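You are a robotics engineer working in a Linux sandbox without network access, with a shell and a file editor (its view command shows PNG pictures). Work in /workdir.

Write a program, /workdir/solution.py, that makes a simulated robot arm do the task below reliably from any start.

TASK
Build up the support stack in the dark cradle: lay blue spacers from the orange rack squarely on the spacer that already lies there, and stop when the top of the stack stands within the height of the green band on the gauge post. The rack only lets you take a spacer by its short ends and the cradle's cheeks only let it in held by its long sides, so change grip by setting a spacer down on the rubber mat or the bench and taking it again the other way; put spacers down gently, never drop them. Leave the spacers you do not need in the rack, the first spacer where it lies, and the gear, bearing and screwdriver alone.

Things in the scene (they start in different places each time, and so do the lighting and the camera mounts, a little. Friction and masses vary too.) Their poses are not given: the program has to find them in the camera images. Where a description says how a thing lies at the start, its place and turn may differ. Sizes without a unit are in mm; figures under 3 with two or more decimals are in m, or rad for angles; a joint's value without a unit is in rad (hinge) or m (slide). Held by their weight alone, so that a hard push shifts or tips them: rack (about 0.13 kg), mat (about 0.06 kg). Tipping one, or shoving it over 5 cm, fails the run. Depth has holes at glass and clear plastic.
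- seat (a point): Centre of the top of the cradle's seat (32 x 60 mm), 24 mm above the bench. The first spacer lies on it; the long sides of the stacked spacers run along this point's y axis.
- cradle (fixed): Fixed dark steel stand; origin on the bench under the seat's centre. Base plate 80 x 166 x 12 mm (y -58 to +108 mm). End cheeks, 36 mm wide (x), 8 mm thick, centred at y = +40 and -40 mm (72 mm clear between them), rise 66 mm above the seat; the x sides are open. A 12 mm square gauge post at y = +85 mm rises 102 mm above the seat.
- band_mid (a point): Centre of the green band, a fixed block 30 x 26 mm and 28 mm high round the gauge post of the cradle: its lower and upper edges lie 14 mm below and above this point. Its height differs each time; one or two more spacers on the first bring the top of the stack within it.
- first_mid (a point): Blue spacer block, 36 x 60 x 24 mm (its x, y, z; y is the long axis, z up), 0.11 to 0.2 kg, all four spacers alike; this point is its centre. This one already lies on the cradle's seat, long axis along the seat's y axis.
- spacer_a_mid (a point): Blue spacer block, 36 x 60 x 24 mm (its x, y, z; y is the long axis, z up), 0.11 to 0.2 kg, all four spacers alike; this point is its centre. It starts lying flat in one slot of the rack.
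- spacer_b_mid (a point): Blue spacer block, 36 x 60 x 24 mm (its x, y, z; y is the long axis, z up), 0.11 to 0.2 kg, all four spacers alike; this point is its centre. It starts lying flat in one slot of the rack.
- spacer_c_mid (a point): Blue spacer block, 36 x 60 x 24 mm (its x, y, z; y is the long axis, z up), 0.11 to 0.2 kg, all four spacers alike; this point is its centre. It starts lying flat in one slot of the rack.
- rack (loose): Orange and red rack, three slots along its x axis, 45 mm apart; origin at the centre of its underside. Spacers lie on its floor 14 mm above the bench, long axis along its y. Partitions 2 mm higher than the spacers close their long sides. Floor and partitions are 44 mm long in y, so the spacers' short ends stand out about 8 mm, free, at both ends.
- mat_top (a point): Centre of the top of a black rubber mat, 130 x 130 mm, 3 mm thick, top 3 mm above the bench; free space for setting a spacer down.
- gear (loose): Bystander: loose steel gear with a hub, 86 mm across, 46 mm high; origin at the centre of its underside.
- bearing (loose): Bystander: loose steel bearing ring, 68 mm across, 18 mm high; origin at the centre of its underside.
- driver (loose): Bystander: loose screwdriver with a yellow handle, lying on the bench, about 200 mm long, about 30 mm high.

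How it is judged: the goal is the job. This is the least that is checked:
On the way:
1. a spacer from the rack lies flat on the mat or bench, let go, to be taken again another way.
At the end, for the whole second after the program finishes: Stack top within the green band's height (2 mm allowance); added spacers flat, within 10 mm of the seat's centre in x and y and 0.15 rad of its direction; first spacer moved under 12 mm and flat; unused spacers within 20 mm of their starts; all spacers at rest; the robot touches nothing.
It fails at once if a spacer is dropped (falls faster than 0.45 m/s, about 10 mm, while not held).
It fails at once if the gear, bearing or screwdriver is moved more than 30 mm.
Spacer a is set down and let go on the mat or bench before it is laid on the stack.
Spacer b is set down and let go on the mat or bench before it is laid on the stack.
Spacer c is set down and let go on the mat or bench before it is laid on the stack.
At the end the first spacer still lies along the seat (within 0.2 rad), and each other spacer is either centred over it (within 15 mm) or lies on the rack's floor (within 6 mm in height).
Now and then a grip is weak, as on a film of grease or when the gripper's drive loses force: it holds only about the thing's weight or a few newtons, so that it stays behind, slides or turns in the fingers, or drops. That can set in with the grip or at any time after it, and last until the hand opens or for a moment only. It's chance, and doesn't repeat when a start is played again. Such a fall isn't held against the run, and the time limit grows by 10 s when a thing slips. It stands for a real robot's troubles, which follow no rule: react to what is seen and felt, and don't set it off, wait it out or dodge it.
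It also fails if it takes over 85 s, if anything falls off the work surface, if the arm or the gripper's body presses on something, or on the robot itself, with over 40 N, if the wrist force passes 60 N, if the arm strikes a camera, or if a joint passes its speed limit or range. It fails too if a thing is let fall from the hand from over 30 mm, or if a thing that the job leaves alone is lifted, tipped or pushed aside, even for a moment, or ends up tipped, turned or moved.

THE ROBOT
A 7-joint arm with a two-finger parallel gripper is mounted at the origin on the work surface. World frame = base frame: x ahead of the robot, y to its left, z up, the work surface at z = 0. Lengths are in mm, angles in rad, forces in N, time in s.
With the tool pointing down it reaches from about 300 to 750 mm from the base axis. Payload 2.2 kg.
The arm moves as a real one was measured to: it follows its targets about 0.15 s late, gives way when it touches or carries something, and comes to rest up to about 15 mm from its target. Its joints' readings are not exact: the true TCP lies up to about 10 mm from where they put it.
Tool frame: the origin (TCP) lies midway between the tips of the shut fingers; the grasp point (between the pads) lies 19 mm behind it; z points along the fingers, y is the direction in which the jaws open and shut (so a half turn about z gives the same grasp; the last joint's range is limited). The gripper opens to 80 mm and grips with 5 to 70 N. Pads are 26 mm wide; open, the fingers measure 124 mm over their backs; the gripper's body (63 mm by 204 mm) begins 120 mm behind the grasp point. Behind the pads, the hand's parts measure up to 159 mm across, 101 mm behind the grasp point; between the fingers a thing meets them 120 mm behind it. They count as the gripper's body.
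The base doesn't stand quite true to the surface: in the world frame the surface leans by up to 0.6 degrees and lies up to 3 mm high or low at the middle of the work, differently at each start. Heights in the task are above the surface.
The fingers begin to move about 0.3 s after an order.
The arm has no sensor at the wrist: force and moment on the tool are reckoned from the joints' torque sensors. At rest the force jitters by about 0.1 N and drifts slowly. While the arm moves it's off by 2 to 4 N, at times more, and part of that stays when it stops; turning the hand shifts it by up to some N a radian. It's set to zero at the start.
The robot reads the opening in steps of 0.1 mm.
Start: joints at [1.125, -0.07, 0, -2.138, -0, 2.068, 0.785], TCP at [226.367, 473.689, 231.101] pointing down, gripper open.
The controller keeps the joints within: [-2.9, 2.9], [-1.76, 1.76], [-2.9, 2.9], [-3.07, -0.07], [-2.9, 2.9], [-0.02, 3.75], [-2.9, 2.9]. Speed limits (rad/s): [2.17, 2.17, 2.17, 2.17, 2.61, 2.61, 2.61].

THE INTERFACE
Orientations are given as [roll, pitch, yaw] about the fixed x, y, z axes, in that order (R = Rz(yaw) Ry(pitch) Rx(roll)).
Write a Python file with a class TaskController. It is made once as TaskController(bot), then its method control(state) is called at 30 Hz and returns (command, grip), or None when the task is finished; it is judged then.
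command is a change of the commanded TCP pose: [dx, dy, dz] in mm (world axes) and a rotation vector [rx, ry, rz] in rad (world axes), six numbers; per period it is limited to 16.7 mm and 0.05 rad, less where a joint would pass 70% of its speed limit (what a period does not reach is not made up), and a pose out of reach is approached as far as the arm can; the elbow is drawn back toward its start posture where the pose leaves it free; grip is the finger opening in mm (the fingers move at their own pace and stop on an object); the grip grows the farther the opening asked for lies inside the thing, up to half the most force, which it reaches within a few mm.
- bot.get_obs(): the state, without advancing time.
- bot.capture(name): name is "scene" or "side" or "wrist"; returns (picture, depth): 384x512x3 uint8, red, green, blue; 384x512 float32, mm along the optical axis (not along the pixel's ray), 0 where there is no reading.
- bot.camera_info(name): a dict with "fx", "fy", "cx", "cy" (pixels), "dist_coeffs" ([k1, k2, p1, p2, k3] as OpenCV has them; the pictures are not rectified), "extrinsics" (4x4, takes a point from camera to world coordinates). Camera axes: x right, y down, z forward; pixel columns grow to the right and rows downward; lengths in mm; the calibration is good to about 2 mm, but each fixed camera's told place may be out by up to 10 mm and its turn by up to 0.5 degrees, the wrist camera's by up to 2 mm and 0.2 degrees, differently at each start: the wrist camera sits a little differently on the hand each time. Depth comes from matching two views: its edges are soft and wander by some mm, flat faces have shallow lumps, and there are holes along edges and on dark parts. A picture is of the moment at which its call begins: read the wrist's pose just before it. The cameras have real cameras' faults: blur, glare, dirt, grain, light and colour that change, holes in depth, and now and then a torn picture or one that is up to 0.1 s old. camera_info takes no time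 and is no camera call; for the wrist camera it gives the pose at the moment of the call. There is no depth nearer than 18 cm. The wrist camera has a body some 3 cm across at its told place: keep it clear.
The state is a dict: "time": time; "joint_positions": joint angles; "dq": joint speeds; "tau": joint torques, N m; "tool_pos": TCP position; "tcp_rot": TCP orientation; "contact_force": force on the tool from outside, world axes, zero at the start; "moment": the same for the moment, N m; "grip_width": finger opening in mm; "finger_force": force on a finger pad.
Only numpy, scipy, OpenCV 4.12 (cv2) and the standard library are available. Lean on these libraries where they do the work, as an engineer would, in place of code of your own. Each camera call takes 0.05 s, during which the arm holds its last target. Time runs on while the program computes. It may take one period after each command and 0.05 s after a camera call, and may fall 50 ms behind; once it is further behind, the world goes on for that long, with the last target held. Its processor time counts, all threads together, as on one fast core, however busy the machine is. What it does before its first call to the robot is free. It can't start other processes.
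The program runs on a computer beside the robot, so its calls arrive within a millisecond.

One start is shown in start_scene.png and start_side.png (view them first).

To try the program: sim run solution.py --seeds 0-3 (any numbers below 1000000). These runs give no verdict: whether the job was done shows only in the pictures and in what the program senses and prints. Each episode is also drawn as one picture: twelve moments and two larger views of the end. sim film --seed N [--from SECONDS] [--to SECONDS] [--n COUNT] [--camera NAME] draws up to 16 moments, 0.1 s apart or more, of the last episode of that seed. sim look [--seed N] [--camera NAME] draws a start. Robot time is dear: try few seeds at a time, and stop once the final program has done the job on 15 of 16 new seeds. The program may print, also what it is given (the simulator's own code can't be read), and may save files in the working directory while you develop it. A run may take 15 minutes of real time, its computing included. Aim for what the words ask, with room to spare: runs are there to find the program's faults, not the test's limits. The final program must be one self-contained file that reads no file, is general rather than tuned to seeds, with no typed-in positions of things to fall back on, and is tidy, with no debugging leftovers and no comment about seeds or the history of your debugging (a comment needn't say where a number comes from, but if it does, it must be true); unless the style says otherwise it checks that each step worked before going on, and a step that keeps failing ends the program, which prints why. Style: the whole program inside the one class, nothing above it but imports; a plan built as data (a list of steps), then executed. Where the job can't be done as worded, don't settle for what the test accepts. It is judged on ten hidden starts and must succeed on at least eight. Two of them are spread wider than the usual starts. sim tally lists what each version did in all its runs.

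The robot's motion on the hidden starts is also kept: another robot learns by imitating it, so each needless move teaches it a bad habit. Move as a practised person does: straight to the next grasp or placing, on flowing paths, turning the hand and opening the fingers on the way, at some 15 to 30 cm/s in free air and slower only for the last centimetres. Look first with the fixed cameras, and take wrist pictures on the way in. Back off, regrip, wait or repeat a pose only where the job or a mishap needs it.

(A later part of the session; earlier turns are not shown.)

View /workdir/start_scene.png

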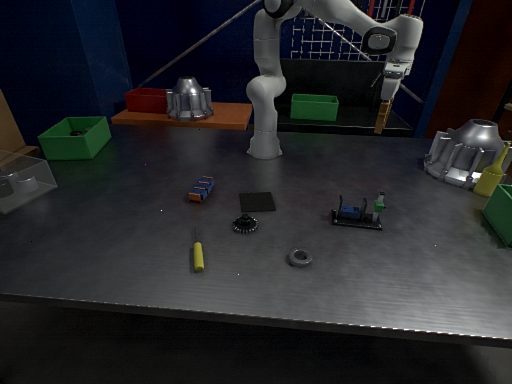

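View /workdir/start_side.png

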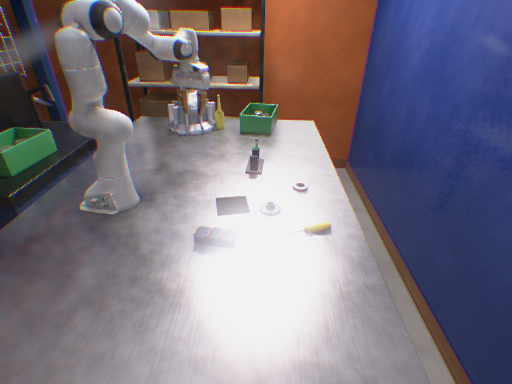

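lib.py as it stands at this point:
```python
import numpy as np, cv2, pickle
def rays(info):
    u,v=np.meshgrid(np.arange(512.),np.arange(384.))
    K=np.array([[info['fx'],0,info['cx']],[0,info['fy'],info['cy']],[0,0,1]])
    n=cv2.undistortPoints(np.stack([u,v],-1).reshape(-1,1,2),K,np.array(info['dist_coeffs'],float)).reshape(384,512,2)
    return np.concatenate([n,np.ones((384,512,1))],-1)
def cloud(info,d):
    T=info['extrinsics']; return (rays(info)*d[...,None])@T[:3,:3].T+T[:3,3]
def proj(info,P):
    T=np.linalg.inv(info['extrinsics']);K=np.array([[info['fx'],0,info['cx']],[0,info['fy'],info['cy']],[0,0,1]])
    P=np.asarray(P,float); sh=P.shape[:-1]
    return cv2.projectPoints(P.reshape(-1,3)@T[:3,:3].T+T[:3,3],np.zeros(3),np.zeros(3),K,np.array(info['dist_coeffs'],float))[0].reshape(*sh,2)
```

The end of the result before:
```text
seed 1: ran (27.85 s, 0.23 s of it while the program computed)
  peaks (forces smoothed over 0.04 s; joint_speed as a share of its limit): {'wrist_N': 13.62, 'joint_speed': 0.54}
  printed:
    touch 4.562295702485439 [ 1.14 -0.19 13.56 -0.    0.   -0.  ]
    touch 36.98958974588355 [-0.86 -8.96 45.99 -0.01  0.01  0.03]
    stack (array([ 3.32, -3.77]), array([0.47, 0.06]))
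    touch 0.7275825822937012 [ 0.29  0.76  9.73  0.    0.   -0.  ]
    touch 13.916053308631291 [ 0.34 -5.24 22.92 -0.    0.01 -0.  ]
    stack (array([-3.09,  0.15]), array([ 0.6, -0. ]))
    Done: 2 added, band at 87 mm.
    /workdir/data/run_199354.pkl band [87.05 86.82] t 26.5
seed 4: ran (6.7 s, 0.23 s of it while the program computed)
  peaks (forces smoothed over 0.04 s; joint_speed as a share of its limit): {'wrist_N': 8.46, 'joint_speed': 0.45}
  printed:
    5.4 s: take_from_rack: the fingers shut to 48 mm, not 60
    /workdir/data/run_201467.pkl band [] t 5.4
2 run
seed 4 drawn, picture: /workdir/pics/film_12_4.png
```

```bash
cd /workdir; cat > lg.py <<'E'
from lib import *
import sys
np.set_printoptions(precision=1,suppress=True,linewidth=220,floatmode='fixed',sign=' ')
d=pickle.load(open(f'data/s{sys.argv[1]}.pkl','rb'));a,b,k=float(sys.argv[2]),float(sys.argv[3]),int(sys.argv[4])
o=[]
for st,cur,ref,goal,err,g in d['log'][::k] if k else []:
    o.append((st['time'],f"{cur[:9]:9} p{st['tool_pos']} y{st['tcp_rot'][2]:.2f} togo{(goal-ref)[:3]} e{err[:3]}{(err[3:]*1000).astype(int)} F{st['contact_force']} g{g:.0f} {st['grip_width']:.1f} {st['finger_force']:.1f}"))
for t,n,i,r,*_ in d['ev']: o.append((t,f'   >>> {n} pic{i} '+('None' if r is None else np.array2string(np.asarray(r),precision=3) if isinstance(r,np.ndarray) else str(r))))
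for t,s in sorted(o):
    if a<=t<=b: print('%.2f'%t,s)
E
cat > pp.py <<'E'
from lib import *
import sys
d=pickle.load(open(f'data/s{sys.argv[1]}.pkl','rb'));a,b=float(sys.argv[2]),float(sys.argv[3]);dp=len(sys.argv)>4
t=[]
for i,(n,st,info,im,dep) in enumerate(d['pics']):
    if a<=st['time']<=b:
        im=im[...,::-1].copy();cv2.putText(im,'%d t%.2f'%(i,st['time']),(5,20),0,.7,(0,255,255),2);t.append(im)
        if dp:
            P=cloud(info,dep);h=cv2.applyColorMap(np.clip((P[...,2]+20)*1.7,0,255).astype(np.uint8),cv2.COLORMAP_TURBO);h[dep==0]=0;t.append(h)
t=t[:24]
while len(t)%4: t.append(t[0]*0)
cv2.imwrite('pics/p.png',cv2.resize(np.vstack([np.hstack(t[i:i+4]) for i in range(0,len(t),4)]),None,fx=.75,fy=.75,interpolation=cv2.INTER_AREA))
E
python3 lg.py 1 2.5 15 3; python3 lg.py 4 0 6 4; python3 pp.py 1 1 14.5; cp pics/p.png pics/p1.png; python3 pp.py 4 0.3 7
```

View /workdir/pics/p1.png

View /workdir/pics/p.png

```text
2.53 take_from p[438.8 -11.7 118.3] y0.56 togo[ 33.8 -91.1  -2.7] e[-5.4 14.2  3.2][ 5 -3 18] F[-1.2 -2.8 -0.6] g80 80.0 0.0
2.57    >>> see_slot pic4 [ 488.342 -137.520   46.262   -2.857]
2.68 take_from p[448.5 -24.3 114.0] y0.53 togo[ 17.9 -50.7  -4.8] e[  1.6 -12.2   3.1][-20 -10  13] F[-1.6  1.0 -0.8] g80 80.0 0.0
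2.78    >>> see_slot pic5 [ 488.495 -139.097   45.855   -2.860]
2.78 take_from p[456.5 -42.2 115.3] y0.50 togo[  9.2 -28.2  -3.5] e[  4.9 -22.2  -2.5][-37  -2   7] F[-2.5  5.6 -0.4] g80 80.0 0.0
2.93 take_from p[470.0 -98.5 115.0] y0.40 togo[  1.7  -5.6 -20.5] e[  5.3  -2.3 -10.6][-22  13  -4] F[-2.5 -1.4  1.1] g80 80.0 0.0
3.03 take_from p[ 477.7 -130.5  108.7] y0.33 togo[  0.1  -0.5 -21.9] e[  4.1  11.3 -10.6][  3  17 -10] F[-1.5 -1.3  1.5] g80 80.0 0.0
3.13 take_from p[ 486.0 -149.1   94.1] y0.28 togo[ 0.0  0.0 -0.7] e[-0.3 18.6 -4.7][29  6 -6] F[-2.0 -3.3  1.7] g80 80.0 0.0
3.23 take_from p[ 491.8 -144.4   72.7] y0.27 togo[ 0.0  0.0  0.3] e[-4.3  8.6  7.2][ 16 -14   0] F[-1.0 -1.8 -0.3] g80 80.0 0.0
3.33 take_from p[ 494.5 -131.0   53.7] y0.30 togo[ 0.0  0.0 -3.0] e[-6.4 -6.9 18.8][-11 -29   3] F[-3.1  2.6 -2.3] g80 80.0 0.0
3.43 take_from p[ 496.0 -129.8   48.9] y0.30 togo[ 0.0  0.0  6.1] e[-7.6 -8.9 17.8][-17 -29   8] F[-1.7  3.7 -0.6] g80 80.0 0.0
3.53 take_from p[ 496.2 -142.0   54.8] y0.27 togo[ 0.0  0.0 -1.3] e[-7.8  3.0  8.2][  7 -15   9] F[-0.4  1.7 -1.9] g80 80.0 0.0
3.63 take_from p[ 494.6 -152.2   63.1] y0.25 togo[ 0.0  0.0  2.9] e[-6.1 13.2 -0.9][ 29   2   5] F[-1.7 -2.3 -0.8] g80 80.0 0.0
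3.73 take_from p[ 491.6 -147.4   68.2] y0.25 togo[ 0.0  0.0 -1.5] e[-3.1  8.3 -4.9][28 15 -4] F[-2.2 -1.6 -0.8] g80 80.0 0.0
3.83 take_from p[ 489.8 -132.9   69.2] y0.28 togo[  0.0   0.0 -10.6] e[-1.3 -6.2 -3.8][  5  18 -14] F[-3.1  1.2 -1.3] g80 80.0 0.0
3.93 take_from p[ 489.6 -125.6   68.8] y0.30 togo[ 0.0  0.0  4.4] e[ -1.1 -13.5  -3.3][-17  15 -13] F[-1.3  1.8  0.7] g80 80.0 0.0
4.03 take_from p[ 487.5 -130.5   67.7] y0.30 togo[ 0.0  0.0  2.6] e[ 1.0 -8.6 -4.1][-17   9  -9] F[-2.4  2.4  0.3] g80 80.0 0.0
4.13 take_from p[ 483.1 -140.2   64.6] y0.29 togo[ 0.0  0.0 -5.1] e[ 5.4  1.1 -1.8][-4  1 -7] F[-1.8 -0.7 -0.6] g80 80.0 0.0
4.23 take_from p[ 481.1 -144.0   62.2] y0.28 togo[ 0.0  0.0  1.7] e[ 7.4  4.9  0.1][ 0 -3 -7] F[-2.6 -1.3 -0.9] g80 80.0 0.0
4.33 take_from p[ 484.3 -139.3   61.7] y0.29 togo[ 0.0  0.0 -1.2] e[ 4.2  0.3 -0.6][-4  0 -6] F[-3.6 -0.2 -0.3] g80 80.0 0.0
4.43 take_from p[ 488.4 -133.3   61.3] y0.29 togo[ 0.0  0.0  0.4] e[ 0.1 -5.8 -1.0][-8  2 -3] F[-3.0  0.3 -1.2] g80 80.0 0.0
4.53 take_from p[ 489.7 -133.3   60.2] y0.29 togo[ 0.0  0.0  1.8] e[-1.2 -5.8 -1.5][-6  1  0] F[-2.6  0.4 -0.7] g80 80.0 0.0
4.63 grasp     p[ 488.0 -139.0   57.5] y0.28 togo[  0.0   0.0 -31.7] e[ 0.5 -0.1  0.8][ 1 -1  0] F[-2.7 -0.1  0.0] g80 80.0 0.0
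4.73 grasp     p[ 486.6 -143.9   56.3] y0.27 togo[  0.0   0.0 -26.2] e[ 1.9  4.8  1.8][ 7 -3  1] F[-2.9  0.0 -0.7] g80 80.0 0.0
4.83 grasp     p[ 487.9 -142.9   56.7] y0.28 togo[  0.0   0.0 -15.0] e[ 0.6  3.9 -1.7][ 5 -1  1] F[-2.2 -0.1  1.1] g80 80.0 0.0
4.93 grasp     p[ 489.3 -138.4   54.3] y0.29 togo[ 0.0  0.0 -5.2] e[-0.8 -0.7 -6.7][-3 -1  0] F[-2.6 -0.2  1.6] g80 80.0 0.0
5.03 grasp     p[ 489.4 -136.9   44.8] y0.29 togo[ 0.0  0.0 -0.6] e[-0.9 -2.2 -5.7][-9 -4  3] F[-1.5  0.7  2.5] g48 80.0 0.0
5.13 grasp     p[ 487.4 -140.0   29.8] y0.29 togo[ 0.0  0.0 -0.1] e[ 1.1  0.9  2.7][ -7 -11   9] F[-1.5  1.1  0.9] g48 80.0 0.0
5.23 grasp     p[ 486.2 -143.6   18.3] y0.28 togo[ 0.0  0.0 -0.0] e[  2.3   4.5  10.9][  0 -14  12] F[-2.1  1.6 -0.6] g48 80.0 0.0
5.33 grasp     p[ 487.7 -144.1   16.9] y0.28 togo[ 0.0  0.0 -0.0] e[  0.8   5.0  10.8][ 4 -9 11] F[-3.4  1.3 -0.5] g48 80.0 0.0
5.43 grasp     p[ 493.8 -142.7   22.7] y0.28 togo[ 0.0  0.0 -0.0] e[-5.3  3.7  4.5][  4   4  13] F[-2.8 -0.9  0.1] g48 73.8 0.0
5.53 grasp     p[ 498.2 -141.0   29.0] y0.28 togo[ 0.0  0.0 -0.0] e[-9.7  1.9 -2.0][  2  17  14] F[-1.6  0.7  0.5] g48 64.3 0.1
5.63 grasp     p[ 497.5 -140.2   30.5] y0.28 togo[ 0.0  0.0 -0.0] e[-10.3   1.5  -3.3][  2  20  14] F[-1.7  0.3  0.6] g48 57.6 35.0
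5.78 set_on_ma p[ 496.4 -140.6   30.4] y0.28 togo[  91.5  134.1   38.5] e[-7.9  1.5 -3.0][  6  20   9] F[-1.2  0.2  3.7] g48 57.6 35.0
5.88 set_on_ma p[ 495.9 -140.4   30.5] y0.28 togo[  91.5  134.1   26.2] e[-7.4  1.3  1.0][  6  19   7] F[-1.0 -0.5  1.3] g48 57.6 35.0
5.98 set_on_ma p[ 491.3 -138.3   31.6] y0.27 togo[  91.1  133.5   12.6] e[-2.8 -0.7  8.5][ 7  7 -3] F[-3.6 -0.3 -3.2] g48 57.6 35.0
6.08 set_on_ma p[ 488.1 -136.3   40.0] y0.28 togo[  87.9  128.9    3.2] e[ 0.8 -2.2 11.3][  0   0 -11] F[-1.8  0.3 -3.6] g48 57.6 35.0
6.18 set_on_ma p[ 489.3 -135.1   58.3] y0.29 togo[ 80.1 117.4  -1.5] e[ 1.6 -0.4  2.8][ -8   2 -11] F[-3.3 -1.0 -3.3] g48 57.6 35.0
6.25    >>> see_mat pic7 [580.000  -5.000   8.211   0.305]
6.33 set_on_ma p[ 495.6 -124.2   84.1] y0.29 togo[59.9 87.8 -0.1] e[  4.3   1.8 -15.5][-8 14 -8] F[-3.4 -1.2  0.4] g48 57.6 35.0
6.43 set_on_ma p[ 499.5 -109.6   85.6] y0.29 togo[43.6 64.0 -0.1] e[ 11.1   2.9 -16.0][-6 14 -8] F[-3.3 -1.5 -0.6] g48 57.6 35.0
6.47    >>> see_mat pic8 [580.000  -5.000   8.759   0.305]
6.58 set_on_ma p[518.2 -70.8  73.7] y0.30 togo[ 20.3  29.8 -12.2] e[13.7 -4.8 -4.2][-3  0 -9] F[-2.0  1.4 -1.0] g48 57.6 35.0
6.68    >>> see_mat pic9 [580.000  -5.000   9.486   0.305]
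6.68 set_on_ma p[539.7 -44.7  64.6] y0.30 togo[ 8.9 13.0 -6.5] e[ 7.5 -8.5  2.7][-5 -1 -6] F[-4.9 -0.2 -2.8] g48 57.6 35.0
6.83 touch_dow p[577.5 -16.2  56.8] y0.30 togo[  0.8   1.2 -37.7] e[-12.0 -10.0   2.6][-3 10  2] F[-0.5  3.5 -1.4] g48 57.6 35.0
6.93 touch_dow p[585.5 -10.5  48.1] y0.30 togo[  0.0   0.0 -26.8] e[-12.2  -4.4   2.2][ 0  1  1] F[ 1.0  1.7 -0.4] g48 57.6 35.0
7.03 touch_dow p[580.4 -10.9  35.1] y0.30 togo[  0.0   0.0 -19.0] e[-3.1  1.9  5.1][  2 -18  -3] F[-1.4 -0.5 -2.5] g48 57.6 35.0
7.13 touch_dow p[574.2 -11.3  24.6] y0.30 togo[  0.0   0.0 -14.6] e[ 4.8  4.8  6.7][  3 -36  -8] F[-3.2 -0.4 -1.8] g48 57.6 35.0
7.23 touch_dow p[573.8 -10.6  20.2] y0.30 togo[  0.0   0.0 -12.4] e[ 5.9  5.1  4.6][  3 -36  -8] F[-2.8 -0.8 -2.1] g48 57.6 35.0
7.33 touch_dow p[578.3  -8.3  20.3] y0.30 togo[  0.0   0.0 -10.2] e[ 1.6  3.1  0.4][  2 -19  -4] F[-3.1 -0.3 -1.1] g48 57.6 35.0
7.43 touch_dow p[581.3  -5.7  20.0] y0.30 togo[ 0.0  0.0 -8.0] e[-1.3  0.7 -2.3][ 1 -6 -1] F[-2.8 -0.3 -1.0] g48 57.6 35.0
7.53 release   p[581.1  -5.2  19.0] y0.30 togo[ 0.0  0.0  0.0] e[-1.2  0.2 -2.9][ 0 -3  0] F[-4.6  0.3  4.2] g80 57.6 35.0
7.63 release   p[581.1  -5.2  18.9] y0.30 togo[ 0.0  0.0  0.0] e[-1.2  0.2 -2.9][ 0 -3  0] F[-5.2  0.6  7.6] g80 57.6 35.0
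7.73 release   p[581.2  -5.2  19.0] y0.30 togo[ 0.0  0.0  0.0] e[-1.2  0.2 -2.9][ 0 -3  0] F[-4.5  0.5  5.7] g80 57.6 35.0
7.83 release   p[581.1  -5.2  19.0] y0.30 togo[ 0.0  0.0  0.0] e[-1.2  0.2 -2.9][ 0 -3  0] F[-4.5  0.4  5.7] g80 57.6 35.0
7.93 take_by_l p[580.4  -5.2  18.3] y0.30 togo[ 1.1 -0.2 29.1] e[-0.4  0.2 -2.3][ 0 -1  0] F[-2.7 -0.8  0.7] g80 63.8 0.0
8.03 take_by_l p[579.3  -5.3  17.1] y0.30 togo[ 1.1 -0.2 23.8] e[ 0.7  0.3 -0.6][ 0 -2  0] F[-2.1 -0.7  1.1] g80 73.2 0.0
8.13 take_by_l p[579.5  -5.3  17.2] y0.30 togo[ 1.1 -0.2 12.9] e[ 0.5  0.3  2.6][ 0 -1  1] F[-1.9 -0.4  1.1] g80 79.1 0.0
8.23 take_by_l p[581.0  -5.3  19.7] y0.31 togo[ 1.1 -0.2  4.0] e[-1.0  0.3  7.1][ 7  3  3] F[-2.7  0.6 -1.1] g80 79.9 0.0
8.33 take_by_l p[586.5  -5.3  29.8] y0.31 togo[ 1.0 -0.2  0.3] e[-6.4  0.3  5.1][ 29  19  10] F[-1.4 -0.7 -1.0] g80 80.0 0.0
8.43 take_by_l p[589.5  -4.3  43.7] y0.34 togo[ 1.0 -0.2  0.0] e[-9.5 -0.7 -3.0][ 54  28  15] F[-1.7  0.3 -1.2] g80 80.0 0.0
8.53 take_by_l p[585.9  -3.6  52.8] y0.43 togo[ 0.9 -0.1  0.0] e[-5.8 -1.4 -9.3][ 59  18  12] F[-2.2  0.5  1.1] g80 80.0 0.0
8.63 take_by_l p[580.8  -4.5  52.5] y0.55 togo[ 0.8 -0.1  0.0] e[-0.6 -0.5 -7.7][ 52   5   6] F[-1.1  0.8  1.4] g80 80.0 0.0
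8.73 take_by_l p[575.8  -6.0  47.1] y0.69 togo[ 0.7 -0.1  0.0] e[ 4.5  0.9 -1.9][42 -4  0] F[-0.5  0.2 -0.3] g80 80.0 0.0
8.83 take_by_l p[573.4  -6.1  42.9] y0.83 togo[ 0.6 -0.1  0.0] e[ 7.0  1.0  2.5][31 -9 -5] F[-0.8 -0.3  0.4] g80 80.0 0.0
8.93 take_by_l p[573.5  -5.0  42.2] y0.98 togo[ 0.5 -0.1  0.0] e[ 7.0 -0.1  3.2][19 -8 -8] F[-0.8  0.1 -1.1] g80 80.0 0.0
8.97    >>> see_loose pic10 [570.824  -8.035  33.192   0.278]
9.08 take_by_l p[579.1  -4.0  46.4] y1.19 togo[-9.5 -2.7 -0.0] e[ 1.5 -1.2 -1.0][ 1  0 -1] F[ 1.7  0.0  0.1] g80 80.0 0.0
9.18    >>> see_loose pic11 [570.722  -8.289  33.026   0.280]
9.18 take_by_l p[580.9  -5.1  47.9] y1.29 togo[-8.0 -2.5 -0.1] e[-0.6 -0.2 -2.6][ 33   1   2] F[ 1.5  0.8  0.5] g80 80.0 0.0
9.33 take_by_l p[580.4  -6.0  46.7] y1.46 togo[-4.1 -1.4 -0.0] e[-1.6  0.2 -1.5][ 51   0   1] F[ 0.8  2.5  0.1] g80 80.0 0.0
9.40    >>> see_loose pic12 [570.867  -8.656  33.058   0.285]
9.48 take_by_l p[578.7  -6.2  44.3] y1.64 togo[-0.8 -0.6  0.0] e[-3.2 -0.5  0.8][50  0 -3] F[ 2.8  1.3 -0.0] g56 80.0 0.0
9.58 take_by_l p[576.0  -6.8  42.7] y1.74 togo[-0.1 -0.1 -0.8] e[-2.6 -0.7  2.3][25  1 -7] F[ 1.9  3.4  0.9] g56 80.0 0.0
9.68 grasp     p[571.9  -8.0  40.3] y1.84 togo[  0.0   0.0 -25.6] e[ 0.2 -0.1  3.7][-26   6 -12] F[ 3.1  3.0  0.4] g56 80.0 0.0
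9.78 grasp     p[568.4 -10.2  38.7] y1.89 togo[  0.0   0.0 -16.3] e[ 2.9  1.8  2.5][-47   8 -15] F[ 0.5  2.1  0.7] g56 80.0 0.0
9.88 grasp     p[568.2  -9.7  37.1] y1.89 togo[ 0.0  0.0 -6.0] e[ 2.9  1.2 -2.2][-41   7  -8] F[ 1.0  2.6  0.5] g56 73.8 0.0
9.98 grasp     p[566.9  -8.2  32.4] y1.89 togo[ 0.0  0.0 -0.8] e[ 4.0 -0.4 -5.7][-40   6  -1] F[ 0.8  2.0  0.4] g24 64.3 0.0
10.08 grasp     p[565.3  -7.1  23.1] y1.89 togo[ 0.0  0.0 -0.1] e[ 5.6 -1.5 -3.0][-35   5   1] F[ 2.0  2.4  0.9] g24 57.2 0.0
10.18 grasp     p[565.6  -7.4  13.4] y1.88 togo[ 0.0  0.0 -0.0] e[ 5.3 -1.3  3.1][-23   4   2] F[ 3.0  2.7 -0.1] g24 56.2 0.0
10.28 grasp     p[567.6  -8.2   9.2] y1.87 togo[ 0.0  0.0 -0.0] e[ 3.3 -0.4  5.8][-13   1   3] F[ 1.4  2.2 -1.2] g24 56.1 0.0
10.38 grasp     p[573.0  -8.9  12.0] y1.86 togo[ 0.0  0.0 -0.0] e[-2.1  0.2  2.4][-7 -3 10] F[ 1.5  2.5  0.0] g24 49.8 0.0
10.48 grasp     p[577.7  -8.9  15.0] y1.86 togo[ 0.0  0.0 -0.0] e[-6.9  0.2 -0.9][-4 -7 18] F[ 2.4  3.0  1.0] g24 40.3 0.4
10.58 grasp     p[577.8  -9.0  15.0] y1.86 togo[ 0.0  0.0 -0.0] e[-7.0  0.3 -1.0][-4 -7 18] F[ 1.9  4.0  2.7] g24 33.8 35.0
10.73 lay_on_st p[577.7  -9.0  15.0] y1.86 togo[-109.1  344.3  104.0] e[-6.9  0.5 -0.4][-4 -9 16] F[ 1.8  3.8  4.3] g24 33.8 35.0
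10.83 lay_on_st p[577.4  -8.9  15.1] y1.86 togo[-106.1  334.6   91.7] e[-7.2  2.3  3.6][ -4 -10  15] F[ 3.6  3.2 -0.3] g24 33.8 35.0
10.93 lay_on_st p[573.6  -6.9  17.0] y1.86 togo[-100.3  316.6   73.9] e[-5.4  6.7 10.6][-4 -7  3] F[ 2.4  1.2 -4.2] g24 33.8 35.0
11.03 lay_on_st p[ 570.8    3.5   28.1] y1.86 togo[-92.5 291.7  54.9] e[-6.7  9.3 13.2][-3 -5 -5] F[ 2.3  0.3 -5.0] g24 33.8 35.0
11.13 lay_on_st p[ 568.4   28.5   52.2] y1.86 togo[-83.7 264.2  35.9] e[-10.6   3.9   5.9][-3 -1 -4] F[ 3.0 -0.6 -4.5] g24 33.8 35.0
11.23 lay_on_st p[ 559.4   64.3   82.3] y1.87 togo[-75.0 236.5  19.5] e[-9.2 -7.9 -6.1][-5  1 -1] F[ 3.0  1.8 -1.4] g24 33.8 35.0
11.33 lay_on_st p[ 541.9   97.3  107.1] y1.87 togo[-66.2 208.9   8.1] e[ -0.0 -14.6 -14.0][-7  0 -1] F[ 2.5  4.8  1.0] g24 33.8 35.0
11.43 lay_on_st p[ 523.8  118.4  120.0] y1.88 togo[-57.4 181.2   1.5] e[  9.5  -8.6 -13.0][-5 -4 -2] F[ 0.4  2.8 -0.8] g24 33.8 35.0
11.53 lay_on_st p[ 512.3  133.2  122.9] y1.87 togo[-48.7 153.5   0.1] e[12.2  4.1 -6.2][ 0 -7 -3] F[ 1.2  0.2 -1.2] g24 33.8 35.0
11.63    >>> see_cradle pic14 None
11.63 lay_on_st p[ 506.0  153.8  122.1] y1.87 togo[-39.9 125.9   0.0] e[ 9.9 11.2 -0.2][ 2 -4 -4] F[ 1.5 -0.3 -2.4] g24 33.8 35.0
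11.78 lay_on_st p[ 496.7  200.5  122.4] y1.88 togo[-26.7  84.4   0.0] e[ 6.7  3.7  2.2][ 1  1  0] F[ 0.7  3.2 -2.1] g24 33.8 35.0
11.85    >>> see_cradle pic15 [ 461.168  337.408   53.808    0.313]
11.93 lay_on_st p[ 489.0  247.1  125.4] y1.88 togo[-13.5  42.6  -0.0] e[ 1.1 -1.1 -0.2][  3  10  10] F[ 2.2  1.6 -1.0] g24 33.8 35.0
12.03 lay_on_st p[ 481.5  277.7  126.5] y1.89 togo[-6.6 20.7 -0.0] e[ 0.3 -5.4 -1.4][  2  18  14] F[ 2.5  1.0 -1.3] g24 33.8 35.0
12.07    >>> see_cradle pic16 [ 460.880  338.292   54.446    0.312]
12.18 touch_dow p[ 466.5  314.5  124.6] y1.89 togo[ -1.1   3.5 -68.3] e[ 4.3 -7.5 -0.1][  1  15   2] F[ 0.8  4.6 -2.2] g24 33.8 35.0
12.28 touch_dow p[ 461.0  329.4  122.4] y1.89 togo[ -0.1   0.2 -57.1] e[ 4.9 -6.9 -1.4][ 0  9 -2] F[ 0.5  3.5 -0.1] g24 33.8 35.0
12.38 touch_dow p[ 459.7  335.4  116.8] y1.88 togo[  0.0   0.0 -42.3] e[ 3.3 -3.8 -3.7][ 2  2 -7] F[ 1.4  3.8 -0.3] g24 33.8 35.0
12.48 touch_dow p[ 458.5  331.0  104.7] y1.88 togo[  0.0   0.0 -30.2] e[ 3.2  4.8 -3.0][  5  -7 -24] F[ 0.9  3.6  0.0] g24 33.8 35.0
12.58 release   p[ 461.2  330.7   94.1] y1.88 togo[ 0.0  0.0  0.0] e[ 2.7  7.4 -2.2][  6 -10 -29] F[-1.0  5.3 15.1] g56 33.8 35.1
12.68 release   p[ 464.2  337.3   91.3] y1.88 togo[ 0.0  0.0  0.0] e[ 2.7  7.4 -2.2][  6 -10 -29] F[ 2.1  5.4  0.1] g56 33.8 35.0
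12.78 release   p[ 463.9  337.8   90.9] y1.88 togo[ 0.0  0.0  0.0] e[ 2.7  7.4 -2.2][  6 -10 -29] F[ 0.4  3.5 -1.1] g56 33.8 35.0
12.88 release   p[ 464.9  336.1   90.6] y1.88 togo[ 0.0  0.0  0.0] e[ 2.7  7.4 -2.2][  6 -10 -29] F[ 0.5  5.2 -1.1] g56 35.0 8.0
12.98 check_sta p[ 465.6  335.7   90.7] y1.88 togo[  0.0   0.0  24.3] e[-4.7  2.6  7.0][ 6 -6 -8] F[ 1.8  2.9  0.3] g56 43.1 0.0
13.08 check_sta p[ 466.4  335.4   91.2] y1.88 togo[  0.0   0.0  17.0] e[-5.6  2.9  7.7][ 6 -8 -6] F[ 1.6  2.8 -0.2] g56 52.5 0.0
13.18 check_sta p[ 467.7  336.9   95.5] y1.88 togo[ 0.0  0.0  6.7] e[-6.8  1.4  7.9][ 4 -8  1] F[ 0.9  2.0 -1.4] g56 55.6 0.0
13.28 take_from p[ 468.8  339.6  105.8] y1.88 togo[ -10.1 -486.9   -1.3] e[-7.9 -1.3  4.9][ 3 -7 13] F[ 2.7  3.9 -0.7] g80 55.9 0.0
13.43 take_from p[ 465.3  339.3  126.0] y1.87 togo[ -10.0 -481.5   -0.4] e[-4.4 -1.5 -7.1][ 7 -7 16] F[ 2.1  3.2  1.3] g80 55.9 0.0
13.53 take_from p[ 462.4  336.5  131.5] y1.87 togo[  -9.7 -468.4   -0.1] e[ -1.6  -2.0 -11.0][ 5 -8  9] F[ 2.2  4.0  2.2] g80 55.9 0.0
13.63 take_from p[ 459.4  327.4  125.1] y1.85 togo[  -9.3 -446.8   -0.0] e[ 1.3 -1.7 -4.4][-4 -9 -7] F[ 1.6  4.0  0.7] g80 55.9 0.0
13.73 take_from p[ 456.8  309.2  114.7] y1.82 togo[  -8.7 -419.2   -0.0] e[ 3.5  0.5  5.9][-20 -15 -31] F[ 0.9  5.0 -1.4] g80 62.2 0.0
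13.83 take_from p[ 459.7  286.0  109.5] y1.76 togo[  -8.1 -390.2   -0.0] e[  0.1   1.3  11.0][-37 -14 -39] F[ 1.5  4.6 -2.1] g80 71.7 0.0
13.93 take_from p[ 464.9  258.0  112.9] y1.68 togo[  -7.5 -361.2   -8.0] e[-5.6  3.0  7.5][-36 -11 -29] F[ 2.5  3.2 -1.9] g80 78.8 0.0
14.03 take_from p[ 464.7  227.9  121.2] y1.59 togo[  -6.9 -332.2   -5.1] e[-6.0  5.2 -1.2][-23  -9 -13] F[ 1.9  2.1  0.5] g80 79.9 0.0
14.13 take_from p[ 457.6  199.5  126.1] y1.49 togo[  -6.3 -303.2   -1.5] e[ 0.5  4.9 -9.1][-11  -7   0] F[ 1.7  1.9  1.4] g80 80.0 0.0
14.23 take_from p[ 449.5  172.6  121.3] y1.39 togo[  -5.7 -274.2   -0.8] e[ 8.0  2.9 -8.6][-5 -4  6] F[ 0.0  2.7  1.5] g80 80.0 0.0
14.33 take_from p[ 446.5  144.7  109.8] y1.30 togo[  -5.1 -245.1   -0.8] e[10.3  1.9 -1.0][-3  0  9] F[-0.7  1.4  0.6] g80 80.0 0.0
14.43 take_from p[ 450.0  115.1  102.0] y1.21 togo[  -4.5 -216.1   -0.8] e[ 6.3  2.4  3.8][ 0  2  9] F[-0.2  1.8 -2.5] g80 80.0 0.0
14.53 take_from p[ 455.8   86.0  101.0] y1.12 togo[  -3.9 -187.1   -0.8] e[-0.1  2.5  2.2][ 1  4  8] F[ 1.4  1.7 -0.1] g80 80.0 0.0
14.63 take_from p[ 459.7   58.7  100.9] y1.03 togo[  -3.3 -158.1   -0.8] e[-4.6  0.8 -0.0][ 2  5  7] F[ 0.6  2.0  0.7] g80 80.0 0.0
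14.73    >>> see_slot pic18 None
14.73 take_from p[ 458.2   31.9   98.8] y0.94 togo[  -2.7 -129.1   -0.8] e[-3.7 -1.4 -0.2][ 2  3  1] F[ 0.7  0.8  1.0] g80 80.0 0.0
14.88 take_from p[451.0  -7.6  94.5] y0.82 togo[ -1.8 -85.6  -1.1] e[ 2.6 -3.0  0.9][-1  0 -8] F[-0.9 -0.1 -0.6] g80 80.0 0.0
14.95    >>> see_slot pic19 None
0.00           p[ 226.3  473.6  229.6] y1.13 togo[ 0.0  0.0  0.0] e[ 0.0  0.0  0.0][ 0  0  0] F[ 0.0  0.0  0.0] g80 80.5 0.0
0.46 take_from p[ 226.3  473.5  229.6] y1.13 togo[ 306.9 -148.7   -0.5] e[ 0.5 -0.2 -0.0][-2  0  0] F[-0.0 -0.1 -0.1] g80 80.5 0.0
0.59 take_from p[ 227.2  473.1  229.6] y1.12 togo[ 289.3 -140.2   -2.3] e[ 4.7 -2.2 -1.1][-23   0   0] F[-1.2  1.2 -0.3] g80 80.5 0.0
0.72 take_from p[ 239.5  465.9  227.7] y1.08 togo[ 259.2 -125.6   -5.9] e[ 7.2 -2.3 -3.3][-46  -3   0] F[-1.5  1.9 -0.6] g80 80.0 0.0
0.86 take_from p[ 271.1  447.6  219.4] y0.95 togo[ 224.5 -108.8   -9.4] e[ 1.5  3.5 -3.0][-38 -11  -1] F[-0.1  2.2  0.5] g80 80.0 0.0
0.99 take_from p[ 310.4  428.8  204.9] y0.77 togo[189.7 -91.9 -11.2] e[-5.8  6.9  0.1][-16  -8   0] F[ 1.5  2.1  0.5] g80 80.0 0.0
1.12 take_from p[ 340.8  415.5  188.3] y0.60 togo[154.9 -75.0 -12.2] e[-2.2  3.6  3.0][-5 -2  2] F[-0.0  1.5 -0.2] g80 80.0 0.0
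1.26    >>> see_slot pic3 [ 555.480  321.290   48.327    2.723]
1.26 take_from p[ 368.2  402.0  173.2] y0.44 togo[137.2 -59.3  -1.0] e[ 5.0  0.4  3.2][-5  3  6] F[-0.8  4.1 -0.7] g80 80.0 0.0
1.47    >>> see_slot pic4 [ 554.431  321.240   47.926    2.730]
1.55 take_from p[ 424.8  375.0  155.8] y0.18 togo[ 70.8 -29.3  -5.7] e[ 8.0 -1.2 -1.2][-27  10  11] F[-2.0  3.5 -0.4] g80 80.0 0.0
1.68    >>> see_slot pic5 [ 555.054  320.562   47.443    2.730]
1.68 take_from p[ 445.7  368.7  152.7] y0.07 togo[ 34.3 -14.3 -13.3] e[ 24.6 -11.9  -9.8][-89  10   3] F[-1.5  4.9 -0.1] g80 80.0 0.0
1.87 take_from p[ 494.8  341.4  138.5] y-0.13 togo[  4.3  -1.9 -12.0] e[ 23.0  -5.1 -14.8][-106    7   -1] F[ 1.1  3.5  0.3] g80 80.0 0.0
2.00 take_from p[ 532.6  323.1  119.3] y-0.30 togo[  0.0  -0.0 -15.6] e[  8.3   3.4 -11.4][-49   4  -6] F[ 1.5  4.2  2.2] g80 80.0 0.0
2.13 take_from p[ 568.1  304.7   80.8] y-0.44 togo[ 0.0  0.0  3.8] e[-17.2  17.6  10.6][43 -2  0] F[ 4.4  1.2  0.1] g80 80.0 0.0
2.27 take_from p[ 568.5  313.6   44.9] y-0.45 togo[  0.0   0.0  13.3] e[-14.5   7.4  31.8][ 42 -10  16] F[ 2.7  1.8 -4.7] g80 80.0 0.0
2.40 take_from p[ 557.5  340.9   49.3] y-0.43 togo[ 0.0  0.0  4.1] e[ -2.7 -20.2  19.6][ 16 -12   0] F[ 0.3  6.3 -2.5] g80 80.0 0.0
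2.53 take_from p[ 564.1  341.3   76.1] y-0.42 togo[ 0.0  0.0  6.2] e[ -9.1 -20.7  -8.5][ 12   9 -28] F[ 0.7  7.8  1.1] g80 80.0 0.0
2.67 take_from p[ 563.5  315.3   84.2] y-0.44 togo[  0.0   0.0 -13.8] e[ -8.5   5.2 -11.8][ 32   8 -18] F[ 1.6  1.9  1.8] g80 80.0 0.0
2.80 take_from p[ 554.1  309.1   77.8] y-0.44 togo[ 0.0  0.0 -4.8] e[ 1.0 11.5 -1.5][26 -2 -1] F[ 3.1  2.0  0.0] g80 80.0 0.0
2.93 take_from p[ 543.4  324.2   74.5] y-0.41 togo[ 0.0  0.0 -0.5] e[11.6 -3.7 -1.0][ -4 -10   0] F[ 0.8  5.4 -0.1] g80 80.0 0.0
3.07 take_from p[ 543.0  323.8   69.9] y-0.40 togo[ 0.0  0.0  4.6] e[12.1 -3.2 -2.5][-10 -10   6] F[ 0.7  4.5  0.6] g80 80.0 0.0
3.20 take_from p[ 551.7  314.0   63.2] y-0.41 togo[ 0.0  0.0 -4.7] e[ 3.4  6.6  2.5][ 3 -6 12] F[ 2.1  3.3 -0.8] g80 80.0 0.0
3.33 take_from p[ 558.4  314.2   63.8] y-0.42 togo[ 0.0  0.0  0.0] e[-3.3  6.4  1.7][ 6 -1  7] F[ 3.4  3.0  0.6] g80 80.0 0.0
3.47 grasp     p[ 555.6  324.0   65.5] y-0.40 togo[  0.0   0.0 -29.4] e[-0.6 -3.5 -2.0][-7 -3  0] F[ 3.2  4.3  0.3] g80 80.0 0.0
3.60 grasp     p[ 553.6  325.5   62.8] y-0.40 togo[  0.0   0.0 -14.7] e[ 1.4 -4.9 -4.8][-13  -4   3] F[ 3.1  4.8  1.4] g80 80.0 0.0
3.73 grasp     p[ 555.5  318.5   50.6] y-0.41 togo[ 0.0  0.0 -2.9] e[-0.4  2.0 -4.0][-4 -1  6] F[ 2.2  4.0  2.1] g80 80.0 0.0
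3.87 grasp     p[ 558.0  317.7   32.4] y-0.41 togo[ 0.0  0.0 -0.1] e[-2.9  2.9  3.5][-2  4  0] F[ 2.9  4.8  0.6] g48 80.0 0.4
4.00 grasp     p[ 556.3  322.4   22.2] y-0.40 togo[ 0.0  0.0 -0.0] e[-2.7  1.9  5.6][-3  4  0] F[ 2.4  4.6 -1.0] g48 80.0 0.3
4.13 grasp     p[ 555.8  324.1   23.0] y-0.40 togo[ 0.0  0.0 -0.0] e[-2.7  1.9  5.6][-3  4  0] F[ 1.9  3.7  0.6] g48 78.9 0.0
4.27 grasp     p[ 557.3  324.8   25.0] y-0.40 togo[ 0.0  0.0 -0.0] e[-2.7  1.9  5.6][-3  4  0] F[ 2.4  4.1  1.0] g48 67.5 1.0
4.40 grasp     p[ 557.5  325.4   25.6] y-0.40 togo[ 0.0  0.0 -0.0] e[-2.7  1.9  5.6][-3  4  0] F[ 0.5  3.0  5.8] g48 54.4 7.7
4.53 grasp     p[ 559.2  326.1   29.4] y-0.40 togo[ 0.0  0.0 -0.0] e[-2.7  1.9  5.6][-3  4  0] F[ 0.9  3.2  1.6] g48 48.5 2.5
4.67 grasp     p[ 559.0  326.0   29.2] y-0.40 togo[ 0.0  0.0 -0.0] e[-2.7  1.9  5.6][-3  4  0] F[ 1.7  3.9  3.3] g48 48.1 4.7
4.80 grasp     p[ 558.9  326.0   29.1] y-0.40 togo[ 0.0  0.0 -0.0] e[-2.7  1.9  5.6][-3  4  0] F[ 1.8  3.8  4.2] g48 48.1 5.2
4.93 grasp     p[ 558.9  326.0   29.0] y-0.40 togo[ 0.0  0.0 -0.0] e[-2.7  1.9  5.6][-3  4  0] F[ 2.0  4.0  4.4] g48 48.1 5.2
5.07 grasp     p[ 558.8  326.0   29.0] y-0.40 togo[ 0.0  0.0 -0.0] e[-2.7  1.9  5.6][-3  4  0] F[ 2.0  4.1  4.1] g48 48.1 5.2
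5.20 grasp     p[ 558.8  326.0   29.1] y-0.40 togo[ 0.0  0.0 -0.0] e[-2.7  1.9  5.6][-3  4  0] F[ 2.2  4.2  4.1] g48 48.1 5.2
5.33 grasp     p[ 558.8  326.0   29.0] y-0.40 togo[ 0.0  0.0 -0.0] e[-2.7  1.9  5.6][-3  4  0] F[ 2.4  4.2  4.1] g48 48.1 5.2
```

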